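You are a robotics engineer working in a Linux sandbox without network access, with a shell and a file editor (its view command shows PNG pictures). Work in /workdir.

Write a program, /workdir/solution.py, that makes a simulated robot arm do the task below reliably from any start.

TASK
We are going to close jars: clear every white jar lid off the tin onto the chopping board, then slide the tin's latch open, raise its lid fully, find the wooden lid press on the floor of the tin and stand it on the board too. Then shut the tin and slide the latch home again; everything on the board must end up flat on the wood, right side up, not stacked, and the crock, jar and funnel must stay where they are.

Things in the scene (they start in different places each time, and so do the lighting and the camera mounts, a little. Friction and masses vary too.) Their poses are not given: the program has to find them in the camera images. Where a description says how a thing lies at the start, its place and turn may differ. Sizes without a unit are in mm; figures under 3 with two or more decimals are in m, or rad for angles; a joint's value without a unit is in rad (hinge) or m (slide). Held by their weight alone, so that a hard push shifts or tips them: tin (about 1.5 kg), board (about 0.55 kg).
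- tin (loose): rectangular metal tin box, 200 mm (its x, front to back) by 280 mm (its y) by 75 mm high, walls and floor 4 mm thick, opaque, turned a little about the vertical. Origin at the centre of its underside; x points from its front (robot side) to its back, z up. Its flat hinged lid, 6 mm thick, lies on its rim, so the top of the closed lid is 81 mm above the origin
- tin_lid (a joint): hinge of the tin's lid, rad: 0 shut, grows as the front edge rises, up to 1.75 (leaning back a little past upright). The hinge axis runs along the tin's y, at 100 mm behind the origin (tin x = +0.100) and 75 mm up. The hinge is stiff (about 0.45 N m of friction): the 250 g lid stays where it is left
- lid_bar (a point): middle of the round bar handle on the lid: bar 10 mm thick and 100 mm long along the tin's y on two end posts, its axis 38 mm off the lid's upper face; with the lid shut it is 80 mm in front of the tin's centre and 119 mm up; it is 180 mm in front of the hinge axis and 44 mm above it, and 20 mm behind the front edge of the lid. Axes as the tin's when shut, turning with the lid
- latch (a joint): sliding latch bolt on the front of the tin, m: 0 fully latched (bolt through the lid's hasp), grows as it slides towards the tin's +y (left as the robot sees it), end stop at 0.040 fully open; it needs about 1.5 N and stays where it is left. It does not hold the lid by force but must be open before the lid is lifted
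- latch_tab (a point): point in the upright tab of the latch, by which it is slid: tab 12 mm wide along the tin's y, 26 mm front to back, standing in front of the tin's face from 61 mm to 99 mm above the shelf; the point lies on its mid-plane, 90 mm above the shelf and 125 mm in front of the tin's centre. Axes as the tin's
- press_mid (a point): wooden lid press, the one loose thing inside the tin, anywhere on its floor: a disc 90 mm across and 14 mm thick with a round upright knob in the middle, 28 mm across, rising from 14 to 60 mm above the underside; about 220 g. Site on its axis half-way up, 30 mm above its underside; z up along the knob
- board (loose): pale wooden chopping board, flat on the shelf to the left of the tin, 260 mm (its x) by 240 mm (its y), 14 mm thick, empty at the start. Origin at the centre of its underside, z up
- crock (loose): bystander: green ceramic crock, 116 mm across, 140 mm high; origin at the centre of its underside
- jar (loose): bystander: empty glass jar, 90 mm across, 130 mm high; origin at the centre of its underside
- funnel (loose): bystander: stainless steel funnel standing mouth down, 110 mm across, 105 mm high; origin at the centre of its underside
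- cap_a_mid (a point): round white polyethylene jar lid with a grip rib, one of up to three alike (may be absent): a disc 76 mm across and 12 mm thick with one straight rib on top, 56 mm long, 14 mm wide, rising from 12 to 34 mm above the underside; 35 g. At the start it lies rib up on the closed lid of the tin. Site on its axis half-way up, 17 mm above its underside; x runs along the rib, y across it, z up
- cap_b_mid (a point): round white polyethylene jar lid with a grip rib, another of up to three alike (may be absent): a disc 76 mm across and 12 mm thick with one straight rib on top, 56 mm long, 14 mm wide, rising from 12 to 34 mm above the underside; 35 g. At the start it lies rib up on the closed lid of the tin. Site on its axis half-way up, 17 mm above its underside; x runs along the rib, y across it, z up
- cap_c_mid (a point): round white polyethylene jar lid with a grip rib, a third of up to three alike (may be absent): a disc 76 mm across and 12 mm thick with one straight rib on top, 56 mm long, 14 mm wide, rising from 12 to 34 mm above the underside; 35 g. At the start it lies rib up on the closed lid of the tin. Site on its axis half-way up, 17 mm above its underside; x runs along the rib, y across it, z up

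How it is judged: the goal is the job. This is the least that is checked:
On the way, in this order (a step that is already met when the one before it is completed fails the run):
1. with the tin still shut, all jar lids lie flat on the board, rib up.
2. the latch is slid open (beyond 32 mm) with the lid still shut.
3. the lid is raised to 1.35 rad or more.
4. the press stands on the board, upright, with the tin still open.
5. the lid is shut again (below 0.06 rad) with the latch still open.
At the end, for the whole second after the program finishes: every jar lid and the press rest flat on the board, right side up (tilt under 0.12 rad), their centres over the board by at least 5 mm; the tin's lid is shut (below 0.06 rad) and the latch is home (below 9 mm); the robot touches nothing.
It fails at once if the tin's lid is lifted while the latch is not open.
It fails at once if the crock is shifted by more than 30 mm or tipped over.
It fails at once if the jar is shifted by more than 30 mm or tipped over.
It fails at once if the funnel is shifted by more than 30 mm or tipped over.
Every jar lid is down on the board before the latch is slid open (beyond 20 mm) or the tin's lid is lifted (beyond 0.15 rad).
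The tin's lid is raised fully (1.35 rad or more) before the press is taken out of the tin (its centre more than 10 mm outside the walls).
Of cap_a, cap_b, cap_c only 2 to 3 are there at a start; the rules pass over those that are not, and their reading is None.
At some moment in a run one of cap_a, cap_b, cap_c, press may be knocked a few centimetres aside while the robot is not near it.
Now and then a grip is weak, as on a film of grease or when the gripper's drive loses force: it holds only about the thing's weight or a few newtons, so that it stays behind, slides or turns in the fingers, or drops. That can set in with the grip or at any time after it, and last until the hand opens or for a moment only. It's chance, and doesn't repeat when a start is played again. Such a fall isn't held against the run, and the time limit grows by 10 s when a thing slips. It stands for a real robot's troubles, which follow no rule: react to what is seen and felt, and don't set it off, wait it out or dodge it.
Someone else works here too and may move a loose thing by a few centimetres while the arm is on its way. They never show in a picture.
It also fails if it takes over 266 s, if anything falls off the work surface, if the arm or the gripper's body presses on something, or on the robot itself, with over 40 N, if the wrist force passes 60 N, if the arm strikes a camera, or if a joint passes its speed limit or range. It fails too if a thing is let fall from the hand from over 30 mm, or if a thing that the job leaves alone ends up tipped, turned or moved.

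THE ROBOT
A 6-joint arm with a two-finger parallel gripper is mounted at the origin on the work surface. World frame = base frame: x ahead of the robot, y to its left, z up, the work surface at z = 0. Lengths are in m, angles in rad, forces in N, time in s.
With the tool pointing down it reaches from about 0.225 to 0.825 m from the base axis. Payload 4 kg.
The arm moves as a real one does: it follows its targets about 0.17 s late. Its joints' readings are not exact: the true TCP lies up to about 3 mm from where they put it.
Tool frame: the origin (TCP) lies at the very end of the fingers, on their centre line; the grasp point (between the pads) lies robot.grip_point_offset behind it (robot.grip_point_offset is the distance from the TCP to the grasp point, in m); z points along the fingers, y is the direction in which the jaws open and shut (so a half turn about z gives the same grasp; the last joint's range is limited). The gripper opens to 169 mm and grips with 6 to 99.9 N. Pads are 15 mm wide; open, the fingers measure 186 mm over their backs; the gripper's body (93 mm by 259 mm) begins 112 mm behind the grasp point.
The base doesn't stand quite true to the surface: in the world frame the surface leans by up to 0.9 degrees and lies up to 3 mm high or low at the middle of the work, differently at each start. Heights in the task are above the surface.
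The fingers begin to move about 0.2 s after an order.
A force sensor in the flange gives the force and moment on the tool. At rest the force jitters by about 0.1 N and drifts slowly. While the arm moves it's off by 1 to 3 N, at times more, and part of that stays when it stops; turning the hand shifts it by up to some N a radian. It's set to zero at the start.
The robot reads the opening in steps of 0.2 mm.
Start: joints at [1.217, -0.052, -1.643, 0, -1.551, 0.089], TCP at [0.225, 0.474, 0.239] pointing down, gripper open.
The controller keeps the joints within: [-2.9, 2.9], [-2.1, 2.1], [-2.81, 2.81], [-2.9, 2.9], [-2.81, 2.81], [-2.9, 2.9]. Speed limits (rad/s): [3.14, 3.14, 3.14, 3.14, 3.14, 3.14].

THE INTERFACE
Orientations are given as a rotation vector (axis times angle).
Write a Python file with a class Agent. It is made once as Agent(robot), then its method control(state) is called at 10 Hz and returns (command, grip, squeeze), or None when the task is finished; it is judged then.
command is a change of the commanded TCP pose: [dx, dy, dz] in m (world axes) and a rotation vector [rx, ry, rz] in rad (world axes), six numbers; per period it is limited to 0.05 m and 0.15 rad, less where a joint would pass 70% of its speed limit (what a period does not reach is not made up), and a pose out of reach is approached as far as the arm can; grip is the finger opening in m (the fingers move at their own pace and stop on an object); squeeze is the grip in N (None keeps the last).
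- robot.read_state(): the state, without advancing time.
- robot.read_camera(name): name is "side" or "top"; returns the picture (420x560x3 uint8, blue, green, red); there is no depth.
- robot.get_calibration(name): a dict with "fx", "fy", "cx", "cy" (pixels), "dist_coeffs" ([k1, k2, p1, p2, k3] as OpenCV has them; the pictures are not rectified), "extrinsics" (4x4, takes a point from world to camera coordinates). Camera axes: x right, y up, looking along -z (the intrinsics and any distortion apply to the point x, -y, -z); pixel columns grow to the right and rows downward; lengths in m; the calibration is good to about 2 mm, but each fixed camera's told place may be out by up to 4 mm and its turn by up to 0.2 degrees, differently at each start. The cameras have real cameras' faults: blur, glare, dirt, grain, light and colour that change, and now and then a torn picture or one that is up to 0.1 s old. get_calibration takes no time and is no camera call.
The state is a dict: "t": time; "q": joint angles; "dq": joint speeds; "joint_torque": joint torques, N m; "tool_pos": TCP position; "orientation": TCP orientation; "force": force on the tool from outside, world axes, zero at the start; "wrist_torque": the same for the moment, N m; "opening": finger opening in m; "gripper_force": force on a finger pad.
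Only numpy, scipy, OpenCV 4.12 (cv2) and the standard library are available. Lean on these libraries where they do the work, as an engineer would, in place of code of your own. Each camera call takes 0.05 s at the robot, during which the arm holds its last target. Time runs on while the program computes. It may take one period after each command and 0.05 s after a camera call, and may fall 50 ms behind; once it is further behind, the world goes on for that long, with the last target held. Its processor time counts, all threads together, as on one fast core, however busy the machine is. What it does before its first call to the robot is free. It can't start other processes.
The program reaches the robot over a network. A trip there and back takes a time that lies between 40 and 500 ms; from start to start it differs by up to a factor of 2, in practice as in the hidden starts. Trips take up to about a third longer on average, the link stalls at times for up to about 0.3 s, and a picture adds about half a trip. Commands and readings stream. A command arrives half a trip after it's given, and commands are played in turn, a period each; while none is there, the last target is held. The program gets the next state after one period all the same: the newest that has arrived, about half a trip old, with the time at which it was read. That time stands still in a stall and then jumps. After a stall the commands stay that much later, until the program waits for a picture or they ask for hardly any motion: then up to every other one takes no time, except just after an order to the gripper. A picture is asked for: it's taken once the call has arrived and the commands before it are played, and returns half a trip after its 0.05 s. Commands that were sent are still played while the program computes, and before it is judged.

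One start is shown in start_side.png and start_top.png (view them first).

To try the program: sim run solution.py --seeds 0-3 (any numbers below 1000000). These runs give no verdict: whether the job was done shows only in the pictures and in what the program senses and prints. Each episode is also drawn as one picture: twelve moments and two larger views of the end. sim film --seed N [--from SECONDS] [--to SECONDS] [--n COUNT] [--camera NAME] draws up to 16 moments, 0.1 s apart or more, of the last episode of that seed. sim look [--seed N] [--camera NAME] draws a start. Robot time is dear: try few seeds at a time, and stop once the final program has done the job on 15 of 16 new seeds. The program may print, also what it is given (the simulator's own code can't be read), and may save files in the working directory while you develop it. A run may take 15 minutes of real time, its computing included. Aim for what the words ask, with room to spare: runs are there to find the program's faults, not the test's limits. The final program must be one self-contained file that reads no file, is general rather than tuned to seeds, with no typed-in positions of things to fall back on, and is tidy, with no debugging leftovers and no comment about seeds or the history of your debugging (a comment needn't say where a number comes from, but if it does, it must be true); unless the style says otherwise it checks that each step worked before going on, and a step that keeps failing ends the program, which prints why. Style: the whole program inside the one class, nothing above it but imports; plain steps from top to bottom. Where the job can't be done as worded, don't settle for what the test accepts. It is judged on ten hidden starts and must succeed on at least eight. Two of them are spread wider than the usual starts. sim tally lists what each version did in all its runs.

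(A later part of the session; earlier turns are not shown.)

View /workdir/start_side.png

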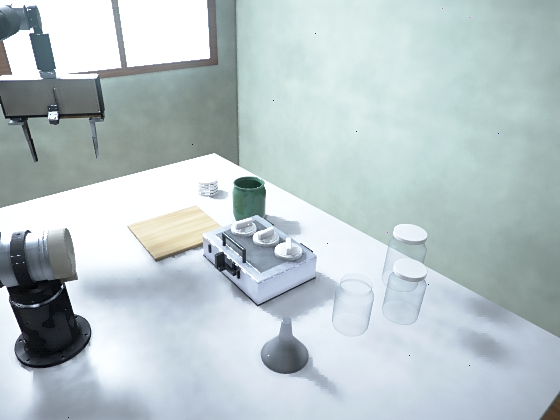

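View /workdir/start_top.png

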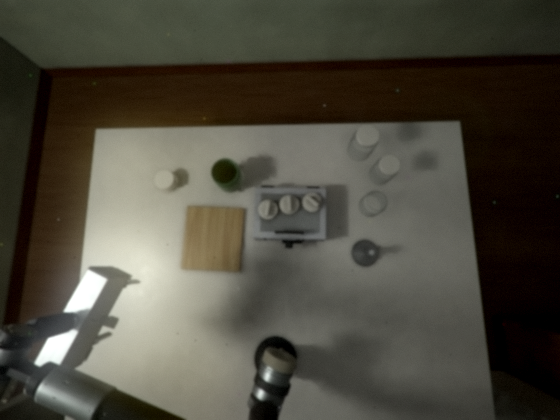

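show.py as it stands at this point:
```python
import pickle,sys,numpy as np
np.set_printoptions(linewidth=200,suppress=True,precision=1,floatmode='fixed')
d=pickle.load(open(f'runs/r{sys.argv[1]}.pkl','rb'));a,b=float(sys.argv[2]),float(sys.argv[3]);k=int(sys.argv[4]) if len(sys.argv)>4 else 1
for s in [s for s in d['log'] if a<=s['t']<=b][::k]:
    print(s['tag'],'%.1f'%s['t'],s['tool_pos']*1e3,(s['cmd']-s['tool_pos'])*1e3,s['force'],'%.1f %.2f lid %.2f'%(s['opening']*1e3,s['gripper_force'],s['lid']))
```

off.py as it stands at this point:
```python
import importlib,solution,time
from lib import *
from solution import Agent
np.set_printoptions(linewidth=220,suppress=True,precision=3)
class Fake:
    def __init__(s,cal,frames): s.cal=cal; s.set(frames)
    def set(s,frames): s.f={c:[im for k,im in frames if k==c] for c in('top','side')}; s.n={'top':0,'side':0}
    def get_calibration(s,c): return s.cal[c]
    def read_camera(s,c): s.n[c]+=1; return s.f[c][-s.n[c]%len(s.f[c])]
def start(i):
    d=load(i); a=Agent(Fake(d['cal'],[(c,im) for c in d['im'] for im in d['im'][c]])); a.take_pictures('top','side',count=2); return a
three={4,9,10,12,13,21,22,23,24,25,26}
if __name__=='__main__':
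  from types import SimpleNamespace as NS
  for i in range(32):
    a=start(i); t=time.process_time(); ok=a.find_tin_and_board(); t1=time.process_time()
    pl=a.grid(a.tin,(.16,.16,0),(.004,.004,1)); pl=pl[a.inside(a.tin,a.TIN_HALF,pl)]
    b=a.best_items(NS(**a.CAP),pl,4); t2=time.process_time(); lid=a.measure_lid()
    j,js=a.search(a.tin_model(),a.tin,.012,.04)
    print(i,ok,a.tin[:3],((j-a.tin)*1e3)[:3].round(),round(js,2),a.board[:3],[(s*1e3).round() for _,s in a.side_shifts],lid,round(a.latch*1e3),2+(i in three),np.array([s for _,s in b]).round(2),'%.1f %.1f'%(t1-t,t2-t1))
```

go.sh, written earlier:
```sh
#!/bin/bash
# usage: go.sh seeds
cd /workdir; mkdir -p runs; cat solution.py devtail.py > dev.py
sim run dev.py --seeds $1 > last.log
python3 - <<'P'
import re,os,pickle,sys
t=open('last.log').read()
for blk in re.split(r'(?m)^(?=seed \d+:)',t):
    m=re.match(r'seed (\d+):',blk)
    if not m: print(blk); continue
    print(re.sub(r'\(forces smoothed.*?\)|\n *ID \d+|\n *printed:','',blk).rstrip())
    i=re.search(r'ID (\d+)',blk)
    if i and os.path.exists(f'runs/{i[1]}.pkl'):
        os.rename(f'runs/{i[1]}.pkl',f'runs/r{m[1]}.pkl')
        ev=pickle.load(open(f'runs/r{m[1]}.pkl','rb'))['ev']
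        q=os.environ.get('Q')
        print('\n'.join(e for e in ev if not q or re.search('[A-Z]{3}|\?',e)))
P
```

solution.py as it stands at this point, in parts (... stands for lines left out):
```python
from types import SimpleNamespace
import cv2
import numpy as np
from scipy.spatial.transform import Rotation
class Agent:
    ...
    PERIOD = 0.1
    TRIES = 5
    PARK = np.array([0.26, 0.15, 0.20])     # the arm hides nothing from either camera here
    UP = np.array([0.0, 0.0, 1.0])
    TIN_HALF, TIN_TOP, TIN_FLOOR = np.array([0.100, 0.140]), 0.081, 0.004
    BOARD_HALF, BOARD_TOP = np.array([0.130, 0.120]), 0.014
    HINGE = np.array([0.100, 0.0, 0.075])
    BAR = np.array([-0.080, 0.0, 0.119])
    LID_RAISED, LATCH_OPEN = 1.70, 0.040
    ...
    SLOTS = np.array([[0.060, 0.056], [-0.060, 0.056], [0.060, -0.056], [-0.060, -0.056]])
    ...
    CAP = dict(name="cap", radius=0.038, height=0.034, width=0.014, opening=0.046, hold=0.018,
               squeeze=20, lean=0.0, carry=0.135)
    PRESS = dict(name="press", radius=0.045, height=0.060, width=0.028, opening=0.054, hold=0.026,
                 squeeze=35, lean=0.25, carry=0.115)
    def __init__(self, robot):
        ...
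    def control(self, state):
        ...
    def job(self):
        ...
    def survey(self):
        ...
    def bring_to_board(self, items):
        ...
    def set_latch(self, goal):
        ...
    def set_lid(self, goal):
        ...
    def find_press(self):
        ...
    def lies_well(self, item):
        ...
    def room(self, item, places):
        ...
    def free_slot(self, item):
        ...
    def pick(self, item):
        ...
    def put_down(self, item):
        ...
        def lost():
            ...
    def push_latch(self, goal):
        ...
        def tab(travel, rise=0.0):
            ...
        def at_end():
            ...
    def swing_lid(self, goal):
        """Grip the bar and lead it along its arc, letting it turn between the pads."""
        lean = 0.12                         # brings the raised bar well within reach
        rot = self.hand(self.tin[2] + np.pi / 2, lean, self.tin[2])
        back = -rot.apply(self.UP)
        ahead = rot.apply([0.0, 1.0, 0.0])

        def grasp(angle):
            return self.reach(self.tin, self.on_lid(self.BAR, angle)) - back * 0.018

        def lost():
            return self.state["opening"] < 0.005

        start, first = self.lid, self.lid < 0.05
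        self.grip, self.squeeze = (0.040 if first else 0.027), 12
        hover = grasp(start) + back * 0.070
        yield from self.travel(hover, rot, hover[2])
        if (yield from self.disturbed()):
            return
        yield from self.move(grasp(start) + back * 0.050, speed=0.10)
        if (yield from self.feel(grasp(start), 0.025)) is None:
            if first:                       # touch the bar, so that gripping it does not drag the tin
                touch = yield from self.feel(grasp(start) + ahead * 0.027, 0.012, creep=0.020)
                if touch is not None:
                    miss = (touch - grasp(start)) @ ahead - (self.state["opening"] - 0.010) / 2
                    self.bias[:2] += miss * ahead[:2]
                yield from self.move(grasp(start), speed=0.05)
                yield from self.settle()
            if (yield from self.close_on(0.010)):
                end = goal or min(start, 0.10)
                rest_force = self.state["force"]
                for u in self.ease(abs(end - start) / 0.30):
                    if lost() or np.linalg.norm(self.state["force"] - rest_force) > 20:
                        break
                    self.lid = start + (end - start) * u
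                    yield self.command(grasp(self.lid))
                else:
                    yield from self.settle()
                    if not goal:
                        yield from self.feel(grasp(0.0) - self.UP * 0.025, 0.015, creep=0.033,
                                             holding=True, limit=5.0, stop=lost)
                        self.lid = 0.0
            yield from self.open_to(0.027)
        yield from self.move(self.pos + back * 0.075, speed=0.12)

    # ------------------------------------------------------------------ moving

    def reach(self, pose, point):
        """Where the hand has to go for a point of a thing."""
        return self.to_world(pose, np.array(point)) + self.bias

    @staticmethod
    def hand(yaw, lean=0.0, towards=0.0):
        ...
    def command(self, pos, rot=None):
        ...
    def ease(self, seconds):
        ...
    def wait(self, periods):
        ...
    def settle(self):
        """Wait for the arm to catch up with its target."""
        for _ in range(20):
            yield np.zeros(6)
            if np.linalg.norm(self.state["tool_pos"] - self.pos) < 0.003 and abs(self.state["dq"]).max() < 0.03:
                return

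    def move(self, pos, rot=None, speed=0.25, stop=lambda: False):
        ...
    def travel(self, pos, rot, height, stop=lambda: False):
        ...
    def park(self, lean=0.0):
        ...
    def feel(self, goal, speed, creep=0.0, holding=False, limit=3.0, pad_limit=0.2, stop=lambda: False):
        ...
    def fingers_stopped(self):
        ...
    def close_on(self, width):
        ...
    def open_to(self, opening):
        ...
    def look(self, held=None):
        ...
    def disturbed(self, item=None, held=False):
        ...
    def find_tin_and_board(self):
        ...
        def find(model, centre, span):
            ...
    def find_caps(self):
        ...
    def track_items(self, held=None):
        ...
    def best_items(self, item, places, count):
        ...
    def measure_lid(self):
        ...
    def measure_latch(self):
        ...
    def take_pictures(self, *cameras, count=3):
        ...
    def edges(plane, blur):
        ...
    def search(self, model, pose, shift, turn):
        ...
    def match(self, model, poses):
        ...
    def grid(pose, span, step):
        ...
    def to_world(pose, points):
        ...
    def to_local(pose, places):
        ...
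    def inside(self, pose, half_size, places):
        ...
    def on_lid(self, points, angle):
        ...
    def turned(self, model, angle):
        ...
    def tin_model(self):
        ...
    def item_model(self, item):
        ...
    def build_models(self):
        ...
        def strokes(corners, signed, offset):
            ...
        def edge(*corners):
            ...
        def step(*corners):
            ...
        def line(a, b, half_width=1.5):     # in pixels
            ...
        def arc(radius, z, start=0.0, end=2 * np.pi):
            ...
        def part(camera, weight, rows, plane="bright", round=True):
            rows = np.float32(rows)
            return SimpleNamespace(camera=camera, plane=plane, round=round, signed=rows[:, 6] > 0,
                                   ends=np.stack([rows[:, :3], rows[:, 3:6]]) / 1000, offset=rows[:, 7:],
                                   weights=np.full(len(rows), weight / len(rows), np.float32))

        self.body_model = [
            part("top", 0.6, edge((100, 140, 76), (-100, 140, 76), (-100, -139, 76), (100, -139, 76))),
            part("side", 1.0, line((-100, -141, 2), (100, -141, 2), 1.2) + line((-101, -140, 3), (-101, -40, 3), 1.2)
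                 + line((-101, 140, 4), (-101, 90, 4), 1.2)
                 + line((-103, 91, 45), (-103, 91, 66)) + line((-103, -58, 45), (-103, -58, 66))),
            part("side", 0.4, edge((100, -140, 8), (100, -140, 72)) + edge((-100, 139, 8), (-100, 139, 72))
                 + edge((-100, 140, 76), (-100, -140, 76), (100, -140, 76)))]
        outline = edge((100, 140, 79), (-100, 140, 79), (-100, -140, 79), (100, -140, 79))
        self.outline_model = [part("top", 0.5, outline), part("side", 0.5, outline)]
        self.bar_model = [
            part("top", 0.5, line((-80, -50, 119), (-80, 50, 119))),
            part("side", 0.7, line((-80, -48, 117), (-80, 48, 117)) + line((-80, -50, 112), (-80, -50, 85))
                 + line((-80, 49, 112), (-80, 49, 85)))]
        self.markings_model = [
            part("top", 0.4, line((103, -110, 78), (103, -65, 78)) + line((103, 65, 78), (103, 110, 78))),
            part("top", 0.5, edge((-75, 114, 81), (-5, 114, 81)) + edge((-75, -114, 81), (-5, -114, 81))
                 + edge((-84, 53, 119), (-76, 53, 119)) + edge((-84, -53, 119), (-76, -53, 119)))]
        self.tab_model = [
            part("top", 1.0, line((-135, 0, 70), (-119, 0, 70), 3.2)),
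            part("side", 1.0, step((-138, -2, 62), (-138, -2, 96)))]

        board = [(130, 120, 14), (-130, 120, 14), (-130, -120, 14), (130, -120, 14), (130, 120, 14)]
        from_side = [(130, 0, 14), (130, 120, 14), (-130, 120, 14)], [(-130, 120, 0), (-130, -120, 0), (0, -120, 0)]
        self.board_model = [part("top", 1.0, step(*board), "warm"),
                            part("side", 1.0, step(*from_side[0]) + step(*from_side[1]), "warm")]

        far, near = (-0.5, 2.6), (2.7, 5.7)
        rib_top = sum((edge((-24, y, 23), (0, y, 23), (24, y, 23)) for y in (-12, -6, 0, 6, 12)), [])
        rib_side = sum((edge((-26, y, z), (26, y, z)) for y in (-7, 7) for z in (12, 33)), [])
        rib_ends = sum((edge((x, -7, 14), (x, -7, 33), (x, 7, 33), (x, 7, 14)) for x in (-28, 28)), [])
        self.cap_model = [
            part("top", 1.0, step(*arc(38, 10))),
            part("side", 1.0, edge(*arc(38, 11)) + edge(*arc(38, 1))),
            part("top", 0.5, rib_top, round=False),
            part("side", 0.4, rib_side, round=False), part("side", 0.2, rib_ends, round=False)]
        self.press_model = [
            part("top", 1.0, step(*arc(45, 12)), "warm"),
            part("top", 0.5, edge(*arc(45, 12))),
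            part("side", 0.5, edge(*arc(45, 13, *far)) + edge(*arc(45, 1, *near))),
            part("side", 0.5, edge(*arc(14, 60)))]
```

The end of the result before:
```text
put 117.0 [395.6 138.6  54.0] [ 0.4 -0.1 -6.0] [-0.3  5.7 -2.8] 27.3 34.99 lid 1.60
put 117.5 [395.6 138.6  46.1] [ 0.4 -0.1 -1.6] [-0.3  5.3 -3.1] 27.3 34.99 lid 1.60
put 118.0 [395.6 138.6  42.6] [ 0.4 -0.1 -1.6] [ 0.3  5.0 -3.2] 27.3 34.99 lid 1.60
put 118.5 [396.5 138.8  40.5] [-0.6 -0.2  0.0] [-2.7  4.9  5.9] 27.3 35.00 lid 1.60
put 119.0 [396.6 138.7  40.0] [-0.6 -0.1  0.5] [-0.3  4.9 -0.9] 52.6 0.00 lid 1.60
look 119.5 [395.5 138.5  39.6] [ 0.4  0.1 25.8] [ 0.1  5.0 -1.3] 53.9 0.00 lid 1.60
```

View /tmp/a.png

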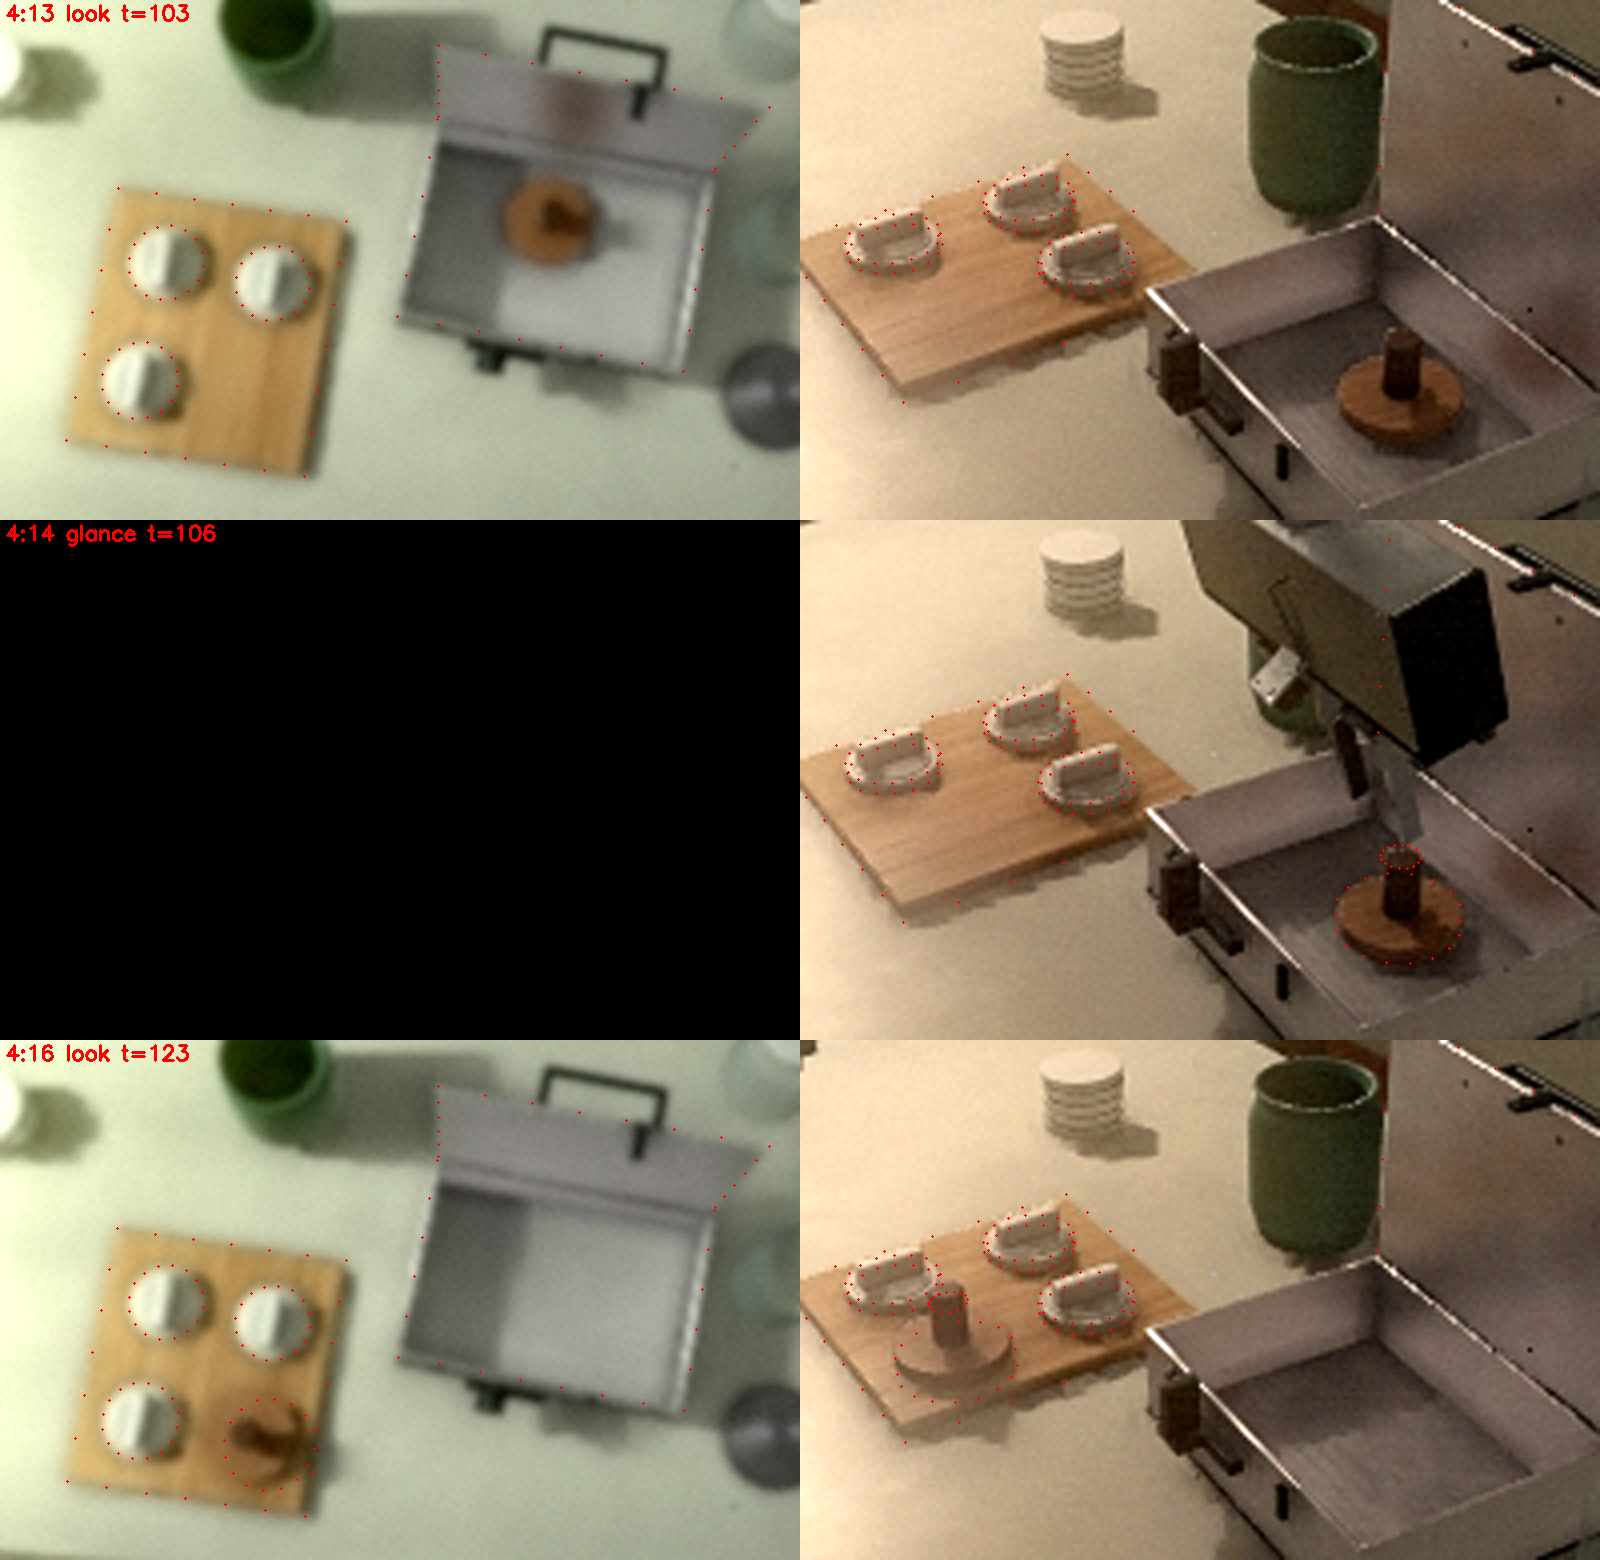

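```bash
cd /workdir; python3 - <<'E'
s=open('solution.py').read()
def rep(a,b):
    global s
    assert s.count(a)==1,a
    s=s.replace(a,b)
rep("""            part("top", 1.0, line((-135, 0, 70), (-119, 0, 70), 3.2)),
            part("side", 1.0, step((-138, -2, 62), (-138, -2, 96)))]""","""            part("top", 1.0, line((-135, 3, 70), (-119, 3, 70), 3.2)),
            part("side", 0.3, step((-138, -2, 62), (-138, -2, 96)))]""")
rep("""            part("top", 1.0, step(*arc(45, 12)), "warm"),
            part("top", 0.5, edge(*arc(45, 12))),
            part("side", 0.5, edge(*arc(45, 13, *far)) + edge(*arc(45, 1, *near))),
            part("side", 0.5, edge(*arc(14, 60)))]""","""            part("top", 0.5, step(*arc(45, 12)), "warm"),
            part("top", 0.7, edge(*arc(45, 12))),
            part("top", 0.5, step(*arc(14, 40)[::-1])),
            part("side", 0.7, edge(*arc(45, 13, *far)) + edge(*arc(45, 1, *near))),
            part("side", 0.5, line((0, 0, 18), (0, 0, 56), 4.5))]""")
rep("(0.040 if first else 0.027), 12","(0.040 if first else 0.027), 6")
a=s.index("                end = goal or min(start, 0.10)"); b=s.index("            yield from self.open_to(0.027)")
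s=s[:a]+'''                end = goal or min(start, 0.10)
                rest_force = self.state["force"]
                give, last = np.zeros(3), start
                for u in self.ease(abs(end - start) / 0.30):
                    force = self.state["force"] - rest_force
                    if lost() or np.linalg.norm(force) > 20:
                        break
                    self.lid = start + (end - start) * u
                    outward = self.reach(self.tin, self.on_lid(self.BAR, self.lid)) - self.reach(self.tin, self.HINGE)
                    outward /= np.linalg.norm(outward)
                    wanted = np.interp(self.lid, [1.0, 1.3], [0.0, 3.0])
                    give += outward * 0.0006 * self.PERIOD * (force @ outward - wanted)
                    if goal:
                        give += back * 0.005 * (self.lid - last) * np.sign(1.05 - self.lid)
                    last = self.lid
                    yield self.command(grasp(self.lid) + give)
                else:
                    yield from self.settle()
                    if not goal:
                        yield from self.feel(grasp(-0.14) + give, 0.015, creep=0.033,
                                             holding=True, limit=4.0, stop=lost)
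                        self.lid = 0.0
'''+s[b:]
rep("""        for _ in range(20):
            yield np.zeros(6)
            if np.linalg.norm(self.state["tool_pos"] - self.pos) < 0.003 and abs(self.state["dq"]).max() < 0.03:
                return""","""        for waited in range(20):
            yield np.zeros(6)
            near = np.linalg.norm(self.state["tool_pos"] - self.pos) < 0.003
            if abs(self.state["dq"]).max() < 0.03 and (near or waited > 8):
                return""")
open('solution.py','w').write(s)
E
./go.sh 0-3
```

```text

seed 0: ran (144.84 s, 3.35 s of it while the program computed)
  peaks : {'wrist_N': 12.78, 'joint_speed': 0.45}; upsets: ['cap_a knocked at 40.7 s']
    Done.
2.0 survey 0 tin (561 -6 -7 0) board (498 372 2 0) lid 0.00 latch -3 c(586 -12 14 81) c(588 77 -62 81)
10.5   grip 13.8 19.9N 
17.6   touch put from goal [ 1.7 -0.5 16.4] op 13.8
24.0 look 3 tin (561 -6 -7 0) board (498 372 2 0) lid 0.00 latch -2 c(586 -12 14 81) c(560 435 6 14)
31.1   grip 14.2 19.3N 
38.7   touch put from goal [-0.4 -0.3 15.3] op 14.2
44.6 look 6 tin (561 -6 -7 0) board (498 374 2 0) lid 0.00 latch -2 c(425 431 1 14) c(508 441 3 14)
55.2   touch latch from goal [ -1.6 -11.3  -0.5] op 44.0
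60.1 look 8 tin (560 -5 -7 0) board (498 374 2 0) lid 0.00 latch 38 c(425 432 1 14) c(508 441 3 14)
68.5   touch lid from goal [-18.3   2.1  -2.8] op 40.0
70.1   grip 9.8 6.0N 
78.7   bias [-6.5  0.8  0. ] shift [-6.5  1.5]
83.3 look 10 tin (578 -6 -6 0) board (498 374 2 0) lid 1.63 latch 38 c(425 432 1 14) c(509 441 4 14)
91.0   grip 27.3 35.0N 
98.3   touch put from goal [-0.3  0.4 14.2] op 27.3
103.7 look 13 tin (579 -6 -6 0) board (498 374 2 0) lid 1.62 latch 37 c(425 432 -1 14) c(509 444 1 14) p(439 321 0 14)
112.0   grip 9.8 6.0N 
121.3   touch lid from goal [ 2.8 -1.  16.5] op 8.9
123.0   bias [-6.5  0.8  0. ] shift [-6.5  1.5]
127.8 look 15 tin (574 -7 -6 0) board (498 374 2 0) lid 0.00 latch 38 c(425 432 -1 14) c(509 444 1 14) p(440 321 0 14)
138.2   touch latch from goal [ 0.3  8.9 -0.8] op 44.0
143.4 look 17 tin (574 -8 -5 0) board (498 374 2 0) lid 0.00 latch -2 c(425 432 -1 14) c(510 444 0 14) p(439 321 0 14)
seed 1: ran (72.59 s, 2.83 s of it while the program computed)
  peaks : {'wrist_N': 10.04, 'joint_speed': 0.26}; upsets: ['cap_b knocked at 33.1 s']
    Stopped: the board keeps moving.
2.1 survey 0 tin (560 24 6 0) board (475 342 -2 0) lid 0.00 latch -5 c(551 14 -29 81) c(590 111 -35 81)
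11.2   grip 13.8 19.9N 
19.1   touch put from goal [ 2.7  0.8 13.8] op 13.8
25.3 look 3 tin (560 24 6 0) board (475 342 -1 0) lid 0.00 latch -5 c(551 14 -27 81) c(539 405 -5 14)
31.8   grip 14.0 19.5N 
35.9 DISTURBED 5
40.6 look 6 tin (560 24 6 0) board (475 340 -1 0) lid 0.00 latch -4 c(551 14 -27 81) c(539 405 -5 14)?
43.7 DISTURBED 7
48.2 look 8 tin (560 24 6 0) board (475 340 -1 0) lid 0.00 latch -4 c(551 14 -27 81) c(539 405 -5 14)?
51.3 DISTURBED 9
55.9 look 10 tin (560 24 6 0) board (475 340 -1 0) lid 0.00 latch -4 c(551 14 -27 81) c(539 405 -5 14)?
58.9 DISTURBED 11
63.5 look 12 tin (560 24 6 0) board (475 340 -1 0) lid 0.00 latch -5 c(551 14 -27 81) c(539 405 -5 14)?
66.6 DISTURBED 13
71.2 look 14 tin (560 24 6 0) board (475 340 -1 0) lid 0.00 latch -4 c(551 14 -27 81) c(539 405 -5 14)?
seed 2: ran (151.79 s, 3.39 s of it while the program computed)
  peaks : {'wrist_N': 11.37, 'joint_speed': 0.52}; upsets: ['board was moved 19 mm at 13.3 s', 'press knocked at 44.2 s']
    Done.
2.0 survey 0 tin (599 -116 -6 0) board (544 250 -3 0) lid 0.00 latch 1 c(631 -166 -77 81) c(643 -40 -82 81)
11.2   grip 13.8 20.0N 
18.9   touch put from goal [ 1.2 -0.3 17. ] op 13.8
25.3 look 3 tin (599 -117 -6 0) board (561 242 -4 0) lid 0.00 latch 3 c(631 -166 -77 81) c(615 305 -4 14)
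32.8   grip 13.8 19.9N 
40.5   touch put from goal [-0.8 -0.4 15.9] op 13.8
46.7 look 6 tin (600 -116 -6 0) board (561 242 -4 0) lid 0.00 latch 2 c(507 304 0 14) c(615 305 -4 14)
58.0   touch latch from goal [-1.4 -8.7 -0.8] op 44.0
63.5 look 8 tin (598 -115 -6 0) board (561 242 -4 0) lid 0.00 latch 40 c(508 304 0 14) c(615 304 -3 14)
72.0   touch lid from goal [-18.7   2.4  -2.7] op 40.0
73.7   grip 9.8 6.0N 
81.6   bias [-6.9  0.7  0. ] shift [-1.5  7.5]
86.6 look 10 tin (606 -115 -6 0) board (561 242 -4 0) lid 1.67 latch 39 c(508 304 0 14) c(615 305 -4 14)
94.8   grip 27.3 35.0N 
102.0   touch put from goal [-0.3  0.7 13.8] op 27.3
107.8 look 13 tin (603 -115 -5 0) board (561 242 -4 0) lid 1.68 latch 41 c(507 305 0 14) c(616 305 -4 14) p(496 184 0 14)
116.6   grip 9.8 6.0N 
126.2   touch lid from goal [ 3.  -0.9 15.8] op 9.3
127.9   bias [-6.9  0.7  0. ] shift [-1.5  7.5]
133.1 look 15 tin (597 -116 -5 0) board (561 242 -4 0) lid 0.00 latch 39 c(507 305 0 14) c(616 305 -4 14) p(497 185 0 14)
144.4   touch latch from goal [-0.3  7.9 -1.1] op 44.0
150.3 look 17 tin (597 -118 -3 0) board (561 242 -4 0) lid 0.00 latch -0 c(507 305 0 14) c(616 305 -4 14) p(497 185 0 14)
seed 3: ran (144.77 s, 3.47 s of it while the program computed)
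  peaks : {'wrist_N': 12.59, 'joint_speed': 0.56}; upsets: ['board was moved 25 mm at 4.3 s', 'press knocked at 31.6 s']
    Done.
seed 0 drawn, picture: /workdir/pics/film_39_0.png
seed 1 drawn, picture: /workdir/pics/film_39_1.png
seed 2 drawn, picture: /workdir/pics/film_39_2.png
seed 3 drawn, picture: /workdir/pics/film_39_3.png
4 run
2.1 survey 0 tin (534 -168 0 0) board (460 184 -3 0) lid 0.00 latch -0 c(562 -252 77 81) c(526 -102 -27 81)
10.2   grip 13.8 20.0N 
17.4   touch put from goal [ 1.4 -0.2 14.8] op 13.8
22.9 look 3 tin (534 -168 1 0) board (448 206 -3 0) lid 0.00 latch 1 c(562 -252 77 81) c(520 235 -5 14)
30.0   grip 13.8 19.7N 
38.1   touch put from goal [-0.5 -0.5 11.2] op 13.8
43.1 look 6 tin (534 -168 1 0) board (448 206 -3 0) lid 0.00 latch 1 c(397 261 -8 14) c(520 235 -5 14)
54.6   touch latch from goal [-0.5 -5.1 -1. ] op 44.0
59.7 look 8 tin (534 -166 1 0) board (448 206 -3 0) lid 0.00 latch 39 c(397 261 -8 14) c(520 235 -5 14)
68.4   touch lid from goal [-15.7   0.3  -2.7] op 40.0
69.9   grip 9.8 6.0N 
77.6   bias [-3.9 -0.1  0. ] shift [-4.5  0.5]
81.9 look 10 tin (541 -166 1 0) board (448 207 -3 0) lid 1.66 latch 38 c(397 262 -9 14) c(520 235 -5 14)
90.0   grip 26.6 35.0N 
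98.0   touch put from goal [-0.2  0.7 10.4] op 26.6
102.8 look 13 tin (542 -166 1 0) board (448 207 -3 0) lid 1.66 latch 38 c(397 262 -11 14) c(520 235 -5 14) p(388 146 0 14)
111.4   grip 9.8 6.0N 
121.6   touch lid from goal [ 1.8 -0.9 12.4] op 9.5
123.4   bias [-3.9 -0.1  0. ] shift [-4.5  0.5]
128.2 look 15 tin (532 -166 1 0) board (448 207 -3 0) lid 0.00 latch 39 c(397 262 -9 14) c(520 235 -5 14) p(388 146 0 14)
138.2   touch latch from goal [-1.3 13.4 -1.2] op 44.0
143.4 look 17 tin (532 -168 1 0) board (448 207 -3 0) lid 0.00 latch -0 c(397 262 -9 14) c(520 235 -5 14) p(388 146 0 14)
```

```bash
cd /workdir; python3 viz.py 1:6 2:2 3:2
```

View /tmp/a.png

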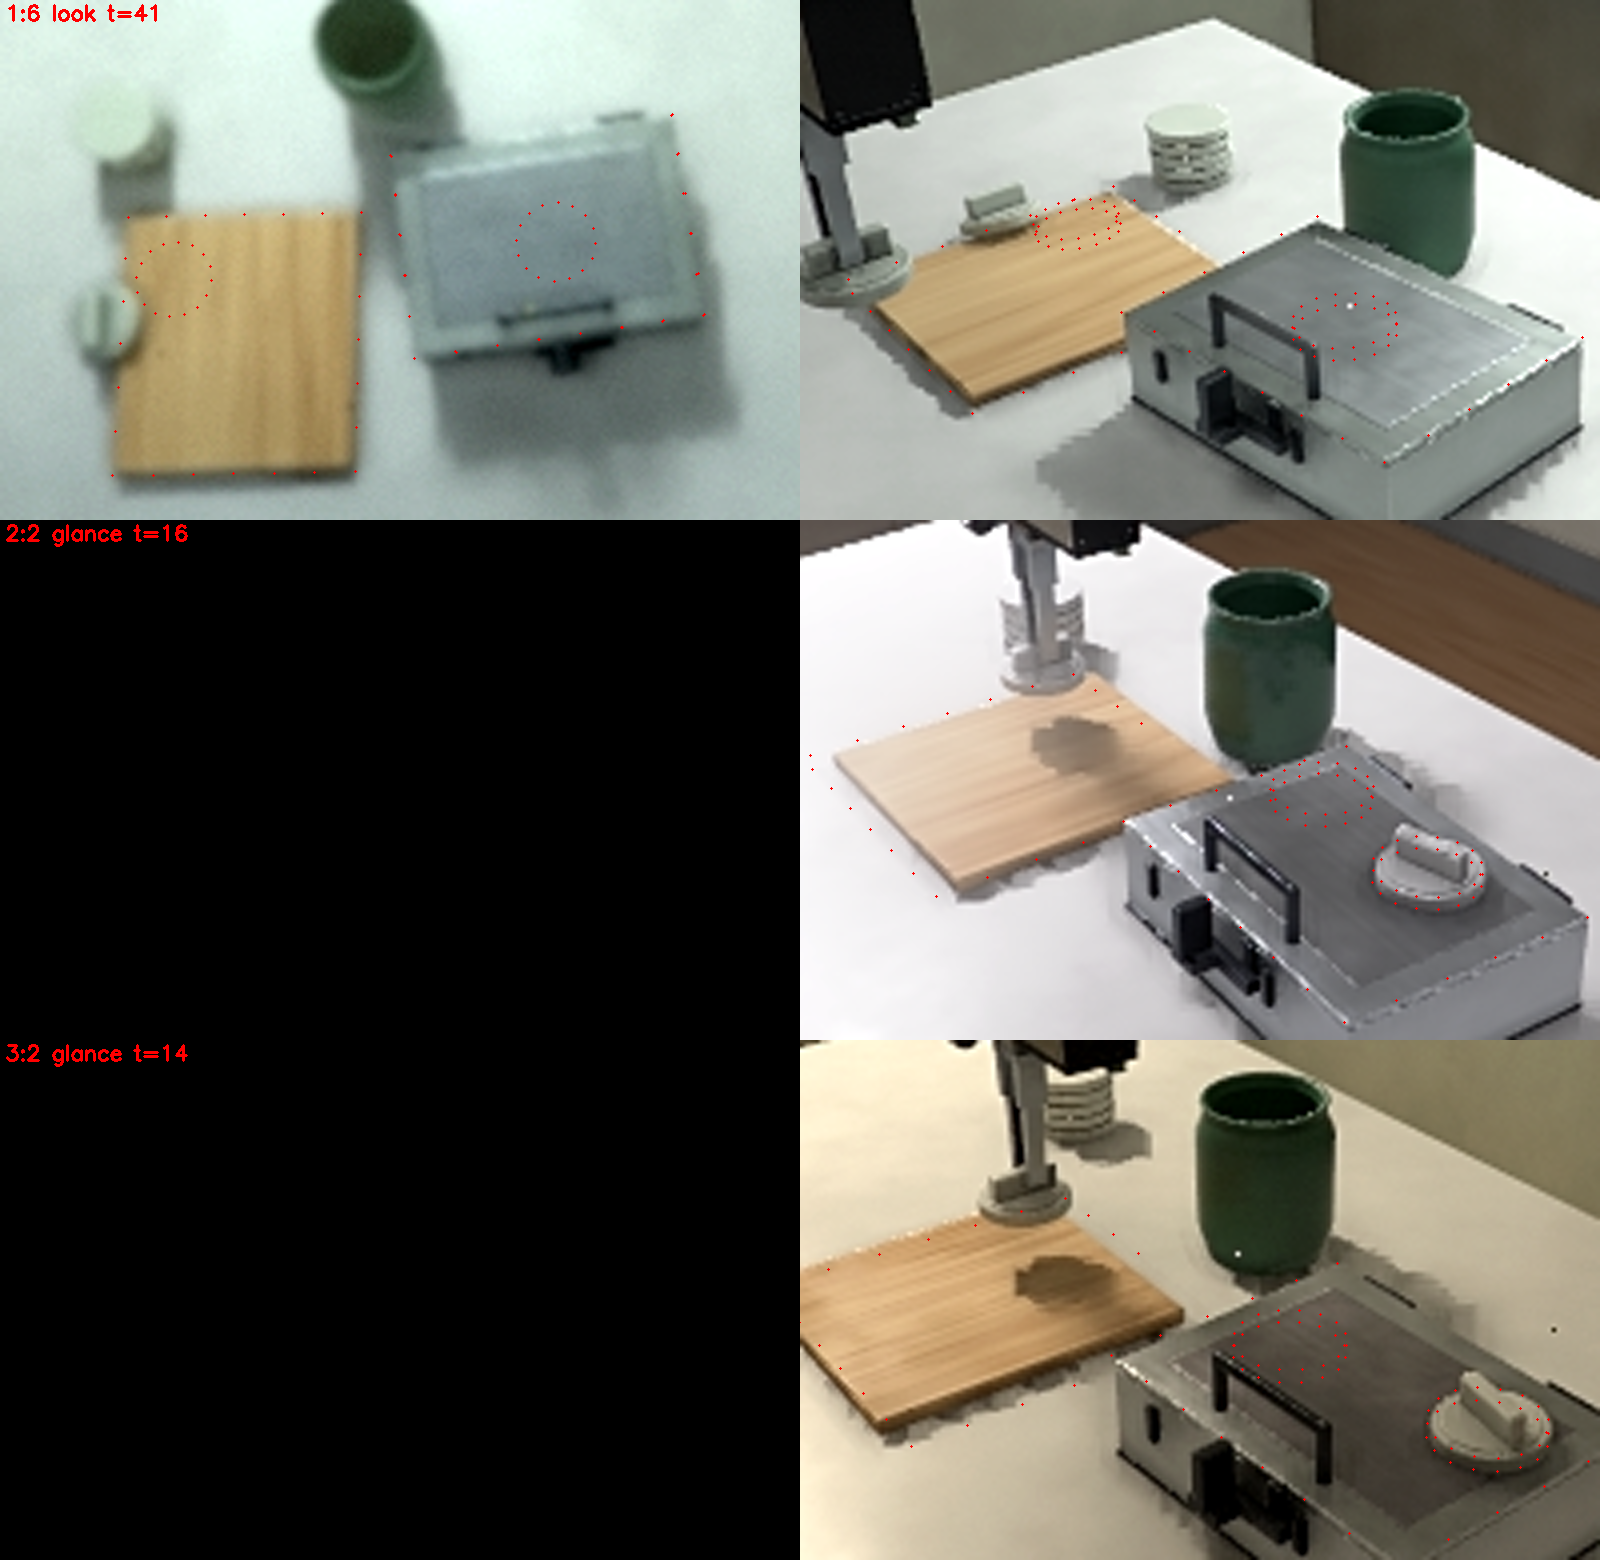

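```bash
cd /workdir; python3 show.py 0 69.8 77.5 3;  python3 show.py 3 69.6 76.5 4; python3 show.py 3 111 122 4; cat > t2.py <<'E'
from off import *
from types import SimpleNamespace as NS
A=[]
for i in range(32):
    a=start(i); a.find_tin_and_board(); a.side_shifts=[]; A.append(a)
def part(a,b,plane,signed):
    c=np.linspace(a,b,5); return NS(camera='side',plane=plane,signed=np.full(4,signed),ends=np.float32([c[:-1],c[1:]])/1000,offset=np.zeros((4,1),np.float32),weights=np.ones(4,np.float32))
E=dict(back=((130,0,14),(130,120,14),0),left=((130,120,14),(-130,120,14),1),front=((-130,120,14),(-130,-120,14),2),right=((-130,-120,14),(0,-120,14),2))
def mk(k,o,plane): 
    a,b,ax=E[k]; e=np.eye(3)[ax]*o; return part(a+e,b+e,plane,plane=='warm')
off={(k,p):0 for k in E for p in('warm','bright')}
for it in range(3):
    m=[mk(k,o,p) for (k,p),o in off.items()]
    P=[a.search(m,a.board,.024,.04) for a in A]
    for k,p in off:
        os=np.arange(-20,10.1,1); sc=np.array([np.mean([a.match([mk(k,o,p)],q[0][None])[0] for a,q in zip(A,P)]) for o in os]); off[k,p]=os[sc.argmax()]
        if it==2: print(k,p,off[k,p],sc[::2].round(2))
d=np.array([q[0]-a.board for a,q in zip(A,P)])*1e3; print(d.mean(0),d.std(0),np.array([q[1] for q in P]))
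E
python3 t2.py
```

```text
lid 69.9 [477.0   5.2 100.8] [-0.9 -0.6  0.3] [-1.3  0.5 -1.1] 9.8 6.00 lid 0.00
lid 70.2 [476.4   5.2 100.8] [-0.1 -0.5  1.4] [ 0.5  1.2 -0.6] 9.8 6.00 lid 0.01
lid 70.5 [475.6   5.1 100.8] [ 2.1 -0.5  6.7] [1.1 1.1 0.0] 9.8 6.00 lid 0.03
lid 70.8 [474.0   4.7 103.1] [ 6.4 -0.5 13.7] [-1.5  0.3 -4.7] 9.8 6.00 lid 0.09
lid 71.1 [476.9   4.3 112.8] [ 7.6 -0.6 16.6] [-6.0 -0.4 -4.4] 9.8 6.00 lid 0.16
lid 71.4 [482.3   3.9 125.1] [ 8.2 -0.9 19.6] [-5.8  0.6 -4.0] 9.8 6.00 lid 0.24
lid 71.7 [488.5   3.1 139.7] [10.9 -1.1 21.8] [-3.7 -0.2 -5.2] 9.8 6.00 lid 0.34
lid 72.0 [496.7   2.2 155.9] [15.1 -1.6 22.5] [-1.5 -0.7 -6.9] 9.8 6.00 lid 0.45
lid 72.3 [507.3   1.2 172.7] [19.8 -2.4 22.2] [-1.7 -0.8 -7.1] 9.8 6.00 lid 0.57
lid 72.6 [521.4  -0.6 189.5] [23.6 -2.7 20.7] [-4.3 -1.9 -5.7] 9.8 5.99 lid 0.70
lid 72.9 [538.7  -2.3 205.3] [26.3 -3.3 18.3] [-4.8 -0.2 -4.9] 9.8 5.99 lid 0.83
lid 73.2 [557.1  -4.3 218.6] [29.4 -3.8 15.7] [-5.7 -0.7 -4.4] 9.8 5.99 lid 0.96
lid 73.5 [579.4  -6.8 230.7] [29.4 -3.9 10.6] [-5.4 -1.0 -3.9] 9.8 6.00 lid 1.08
lid 73.8 [601.6  -9.2 239.2] [29.5 -4.0  5.2] [-5.6  0.7 -2.3] 9.8 6.00 lid 1.21
lid 74.1 [624.1 -10.7 243.7] [28.2 -5.0  1.0] [-6.5  0.1 -0.4] 9.8 6.00 lid 1.32
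lid 74.4 [646.0 -14.0 245.6] [25.6 -3.9 -2.3] [-7.9  0.3  3.6] 9.8 6.00 lid 1.43
lid 74.7 [664.5 -16.4 246.5] [23.9 -3.4 -5.4] [-6.4  1.4  8.1] 9.8 6.00 lid 1.52
lid 75.0 [679.8 -18.2 246.1] [22.4 -3.3 -7.6] [-6.5  1.8  9.3] 9.8 6.00 lid 1.59
lid 75.3 [696.1 -20.0 244.3] [16.6 -2.7 -8.2] [-4.5  2.3 10.0] 9.8 6.00 lid 1.65
lid 75.6 [709.1 -21.4 241.8] [10.3 -2.0 -7.2] [-3.0  1.2  9.7] 9.8 6.00 lid 1.69
lid 75.9 [718.2 -22.5 239.5] [ 3.7 -1.2 -4.9] [-2.8  1.8  9.6] 9.8 6.00 lid 1.70
lid 76.2 [723.2 -23.0 238.1] [-1.3 -0.7 -3.4] [-3.4  1.4  8.0] 9.8 6.00 lid 1.70
lid 76.5 [724.3 -23.1 237.8] [-2.4 -0.6 -3.1] [-3.9  1.6  7.4] 9.8 6.00 lid 1.70
lid 76.8 [724.4 -23.1 237.8] [-2.5 -0.6 -3.1] [-4.1  1.6  7.1] 9.8 6.00 lid 1.70
lid 77.1 [724.4 -23.1 237.8] [-2.5 -0.6 -3.1] [-4.0  2.0  7.1] 9.8 6.00 lid 1.70
lid 77.4 [723.9 -23.4 236.7] [-2.0 -0.3 -2.0] [-3.0  0.5 -1.0] 18.2 0.00 lid 1.70
lid 69.6 [ 451.8 -167.5  100.4] [ 0.5 -0.2  0.8] [-0.2 -0.1 -0.4] 24.4 0.00 lid 0.00
lid 70.0 [ 452.5 -167.5  100.4] [ 0.1 -0.2  1.8] [ 1.3  0.3 -0.7] 9.8 6.00 lid 0.01
lid 70.4 [ 451.1 -167.1  100.5] [ 3.9 -0.6  9.6] [ 3.0 -0.4 -3.6] 9.8 6.00 lid 0.05
lid 70.8 [ 452.6 -166.8  110.1] [ 7.2 -0.8 14.5] [-3.1  1.0 -4.1] 9.8 6.00 lid 0.13
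lid 71.2 [ 459.5 -167.5  125.9] [ 8.3  0.0 18.4] [-3.9  1.1 -3.9] 9.8 6.00 lid 0.24
lid 71.6 [ 468.2 -167.6  145.5] [12.2  0.3 21.3] [-3.5  0.8 -3.8] 9.8 6.00 lid 0.38
lid 72.0 [ 481.5 -167.4  168.2] [16.8  0.4 21.6] [-3.1 -1.5 -5.1] 9.8 6.00 lid 0.53
lid 72.4 [ 499.9 -166.8  190.8] [21.6  0.1 20.0] [-2.5 -2.1 -3.5] 9.8 6.00 lid 0.70
lid 72.8 [ 523.2 -166.3  211.6] [25.5 -0.0 16.5] [-4.8 -0.8 -3.5] 9.8 6.00 lid 0.87
lid 73.2 [ 551.3 -165.6  229.0] [26.8 -0.2 11.7] [-4.6 -0.1 -1.8] 9.8 6.00 lid 1.04
lid 73.6 [ 580.9 -165.2  241.0] [27.0 -0.1  5.1] [-4.9  1.2  1.9] 9.8 6.00 lid 1.21
lid 74.0 [ 611.1 -165.1  247.1] [24.8  0.1  0.3] [-6.0  1.5  4.8] 9.8 6.00 lid 1.36
lid 74.4 [ 639.4 -164.7  248.3] [20.8  0.1 -3.1] [-3.8  0.3  5.9] 9.8 6.00 lid 1.49
lid 74.8 [ 663.5 -164.3  246.0] [15.8 -0.0 -4.8] [-3.1  0.3  5.6] 9.8 6.00 lid 1.59
lid 75.2 [ 681.9 -164.0  242.1] [10.3 -0.1 -4.8] [-2.2  0.7  4.7] 9.8 6.00 lid 1.67
lid 75.6 [ 694.2 -163.8  238.3] [ 3.9 -0.2 -3.0] [-1.7 -0.2  5.1] 9.8 6.00 lid 1.70
lid 76.0 [ 699.3 -163.7  236.5] [-0.8 -0.3 -1.2] [-2.1 -0.4  4.8] 9.8 6.00 lid 1.70
lid 76.4 [ 699.8 -162.6  235.2] [-1.4 -1.4  0.1] [-0.9 -0.2  0.0] 26.4 0.00 lid 1.70
lid 111.0 [ 698.4 -163.9  231.7] [1.2 0.8 0.8] [-0.5 -0.0  0.0] 18.4 0.00 lid 1.66
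lid 111.5 [ 699.7 -164.1  231.9] [-1.2  0.9  0.6] [-0.0 -0.3  1.1] 9.8 6.00 lid 1.65
lid 111.9 [ 699.7 -164.1  231.9] [-9.4  0.8  2.9] [1.8 0.2 5.5] 9.8 5.99 lid 1.61
lid 112.3 [ 690.3 -163.3  232.2] [-15.2  -0.2   5.9] [ 2.1  0.7 -0.8] 9.8 6.00 lid 1.52
lid 112.7 [ 674.5 -163.8  236.5] [-20.9   0.0   3.1] [ 2.6  1.5 -1.6] 9.8 6.00 lid 1.41
lid 113.1 [ 655.0 -164.5  240.6] [-27.4   0.3  -1.4] [3.0 2.0 5.7] 9.8 6.00 lid 1.27
lid 113.5 [ 629.6 -164.9  241.8] [-31.0   0.3  -5.8] [2.3 2.3 8.7] 9.8 6.01 lid 1.11
lid 113.9 [ 600.2 -165.3  238.9] [-31.6   0.2 -10.7] [1.1 2.3 8.7] 9.8 6.00 lid 0.94
lid 114.3 [ 568.0 -165.7  230.1] [-28.0   0.1 -15.1] [-0.4  1.0  5.9] 9.8 6.00 lid 0.77
lid 114.7 [ 539.0 -166.0  216.5] [-23.9   0.1 -19.2] [-1.9  1.8  5.5] 9.8 6.00 lid 0.61
lid 115.1 [ 513.4 -166.2  198.7] [-18.8   0.0 -21.1] [-2.3  2.3  5.0] 9.8 6.00 lid 0.45
lid 115.5 [ 495.5 -166.4  181.9] [-16.4  -0.1 -24.0] [-2.6  1.8  5.3] 9.8 6.00 lid 0.32
lid 115.9 [ 480.1 -167.1  161.9] [-11.7   0.5 -21.0] [-3.9  1.8  4.2] 9.8 6.00 lid 0.21
lid 116.3 [ 469.3 -167.4  143.9] [ -7.6   0.7 -15.4] [-4.0  1.4  3.3] 9.8 6.00 lid 0.14
lid 116.7 [ 462.4 -167.4  130.5] [-3.7  0.7 -7.7] [-2.1  1.0  2.6] 9.8 6.00 lid 0.10
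lid 117.1 [ 459.1 -167.4  123.2] [-0.5  0.7 -0.6] [0.6 1.0 1.5] 9.8 6.00 lid 0.10
lid 117.5 [ 458.6 -167.5  121.9] [-0.3  0.7 -0.8] [1.2 1.9 1.0] 9.8 6.00 lid 0.10
lid 117.9 [ 457.0 -167.4  120.2] [-0.0  0.6 -5.0] [ 2.3 -0.3  0.2] 9.8 6.00 lid 0.10
lid 118.3 [ 454.7 -167.3  114.6] [ 1.2  0.6 -4.5] [-0.2 -0.5  1.4] 9.8 6.00 lid 0.10
lid 118.7 [ 453.1 -167.4  109.6] [ 2.2  0.6 -2.2] [-4.0  1.3  3.2] 9.8 6.00 lid 0.10
lid 119.1 [ 453.6 -168.0  106.8] [ 1.0  1.2 -2.1] [-3.6  1.6  2.3] 9.8 6.00 lid 0.10
lid 119.4 [ 453.3 -168.1  104.8] [ 0.7  1.3 -2.9] [-4.4  1.6  2.2] 9.8 6.00 lid 0.10
lid 119.9 [ 453.0 -168.1  101.8] [ 0.4  1.2 -2.6] [-4.2 -0.7  1.7] 9.5 5.99 lid 0.10
lid 120.3 [ 452.4 -167.9   99.1] [ 0.4  1.0 -2.6] [-4.2 -1.2  1.6] 9.5 6.00 lid 0.10
lid 120.7 [ 451.8 -167.8   96.3] [ 0.4  1.0 -2.6] [-3.2 -1.2  1.7] 9.5 6.00 lid 0.10
lid 121.1 [ 451.1 -167.8   93.6] [ 0.5  1.0 -2.6] [-3.2 -1.5  1.8] 9.5 6.00 lid 0.10
lid 121.5 [ 450.8 -167.8   91.7] [ 0.9  1.0 -0.2] [-5.3 -0.1  9.4] 9.5 6.00 lid 0.10
lid 121.9 [ 451.0 -167.6   90.2] [0.7 0.8 1.3] [-4.4 -0.6  7.6] 9.1 5.23 lid 0.00
back warm 3.0 [-0.02  0.    0.05  0.12  0.21  0.31  0.41  0.5   0.57  0.62  0.65  0.67  0.66  0.64  0.61  0.56]
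back bright 3.0 [-0.02 -0.02 -0.02 -0.01  0.    0.05  0.13  0.25  0.37  0.47  0.55  0.59  0.6   0.58  0.52  0.45]
left warm 8.0 [-0.05 -0.02  0.04  0.1   0.18  0.27  0.35  0.42  0.49  0.54  0.59  0.62  0.64  0.66  0.66  0.66]
left bright 8.0 [0.09 0.09 0.09 0.09 0.1  0.11 0.15 0.23 0.32 0.42 0.5  0.57 0.62 0.64 0.65 0.65]
front warm -1.0 [0.24 0.3  0.36 0.43 0.5  0.55 0.6  0.64 0.67 0.68 0.68 0.66 0.62 0.55 0.45 0.34]
front bright -5.0 [0.5  0.53 0.57 0.61 0.65 0.69 0.72 0.74 0.74 0.71 0.62 0.42 0.21 0.19 0.3  0.43]
right warm -2.0 [ 0.13  0.18  0.24  0.31  0.41  0.51  0.59  0.66  0.71  0.72  0.7   0.63  0.45  0.15 -0.17 -0.37]
right bright 10.0 [0.49 0.57 0.63 0.66 0.67 0.69 0.71 0.73 0.72 0.65 0.44 0.31 0.39 0.7  0.82 0.84]
[-6.141 -9.203 -1.25   0.   ] [4.647 6.761 8.292 0.   ] [0.763 0.698 0.632 0.77  0.698 0.597 0.744 0.668 0.613 0.669 0.71  0.678 0.761 0.745 0.708 0.765 0.755 0.741 0.562 0.759 0.776 0.724 0.699 0.757 0.759 0.704 0.534 0.745 0.753 0.646 0.696 0.434]
```

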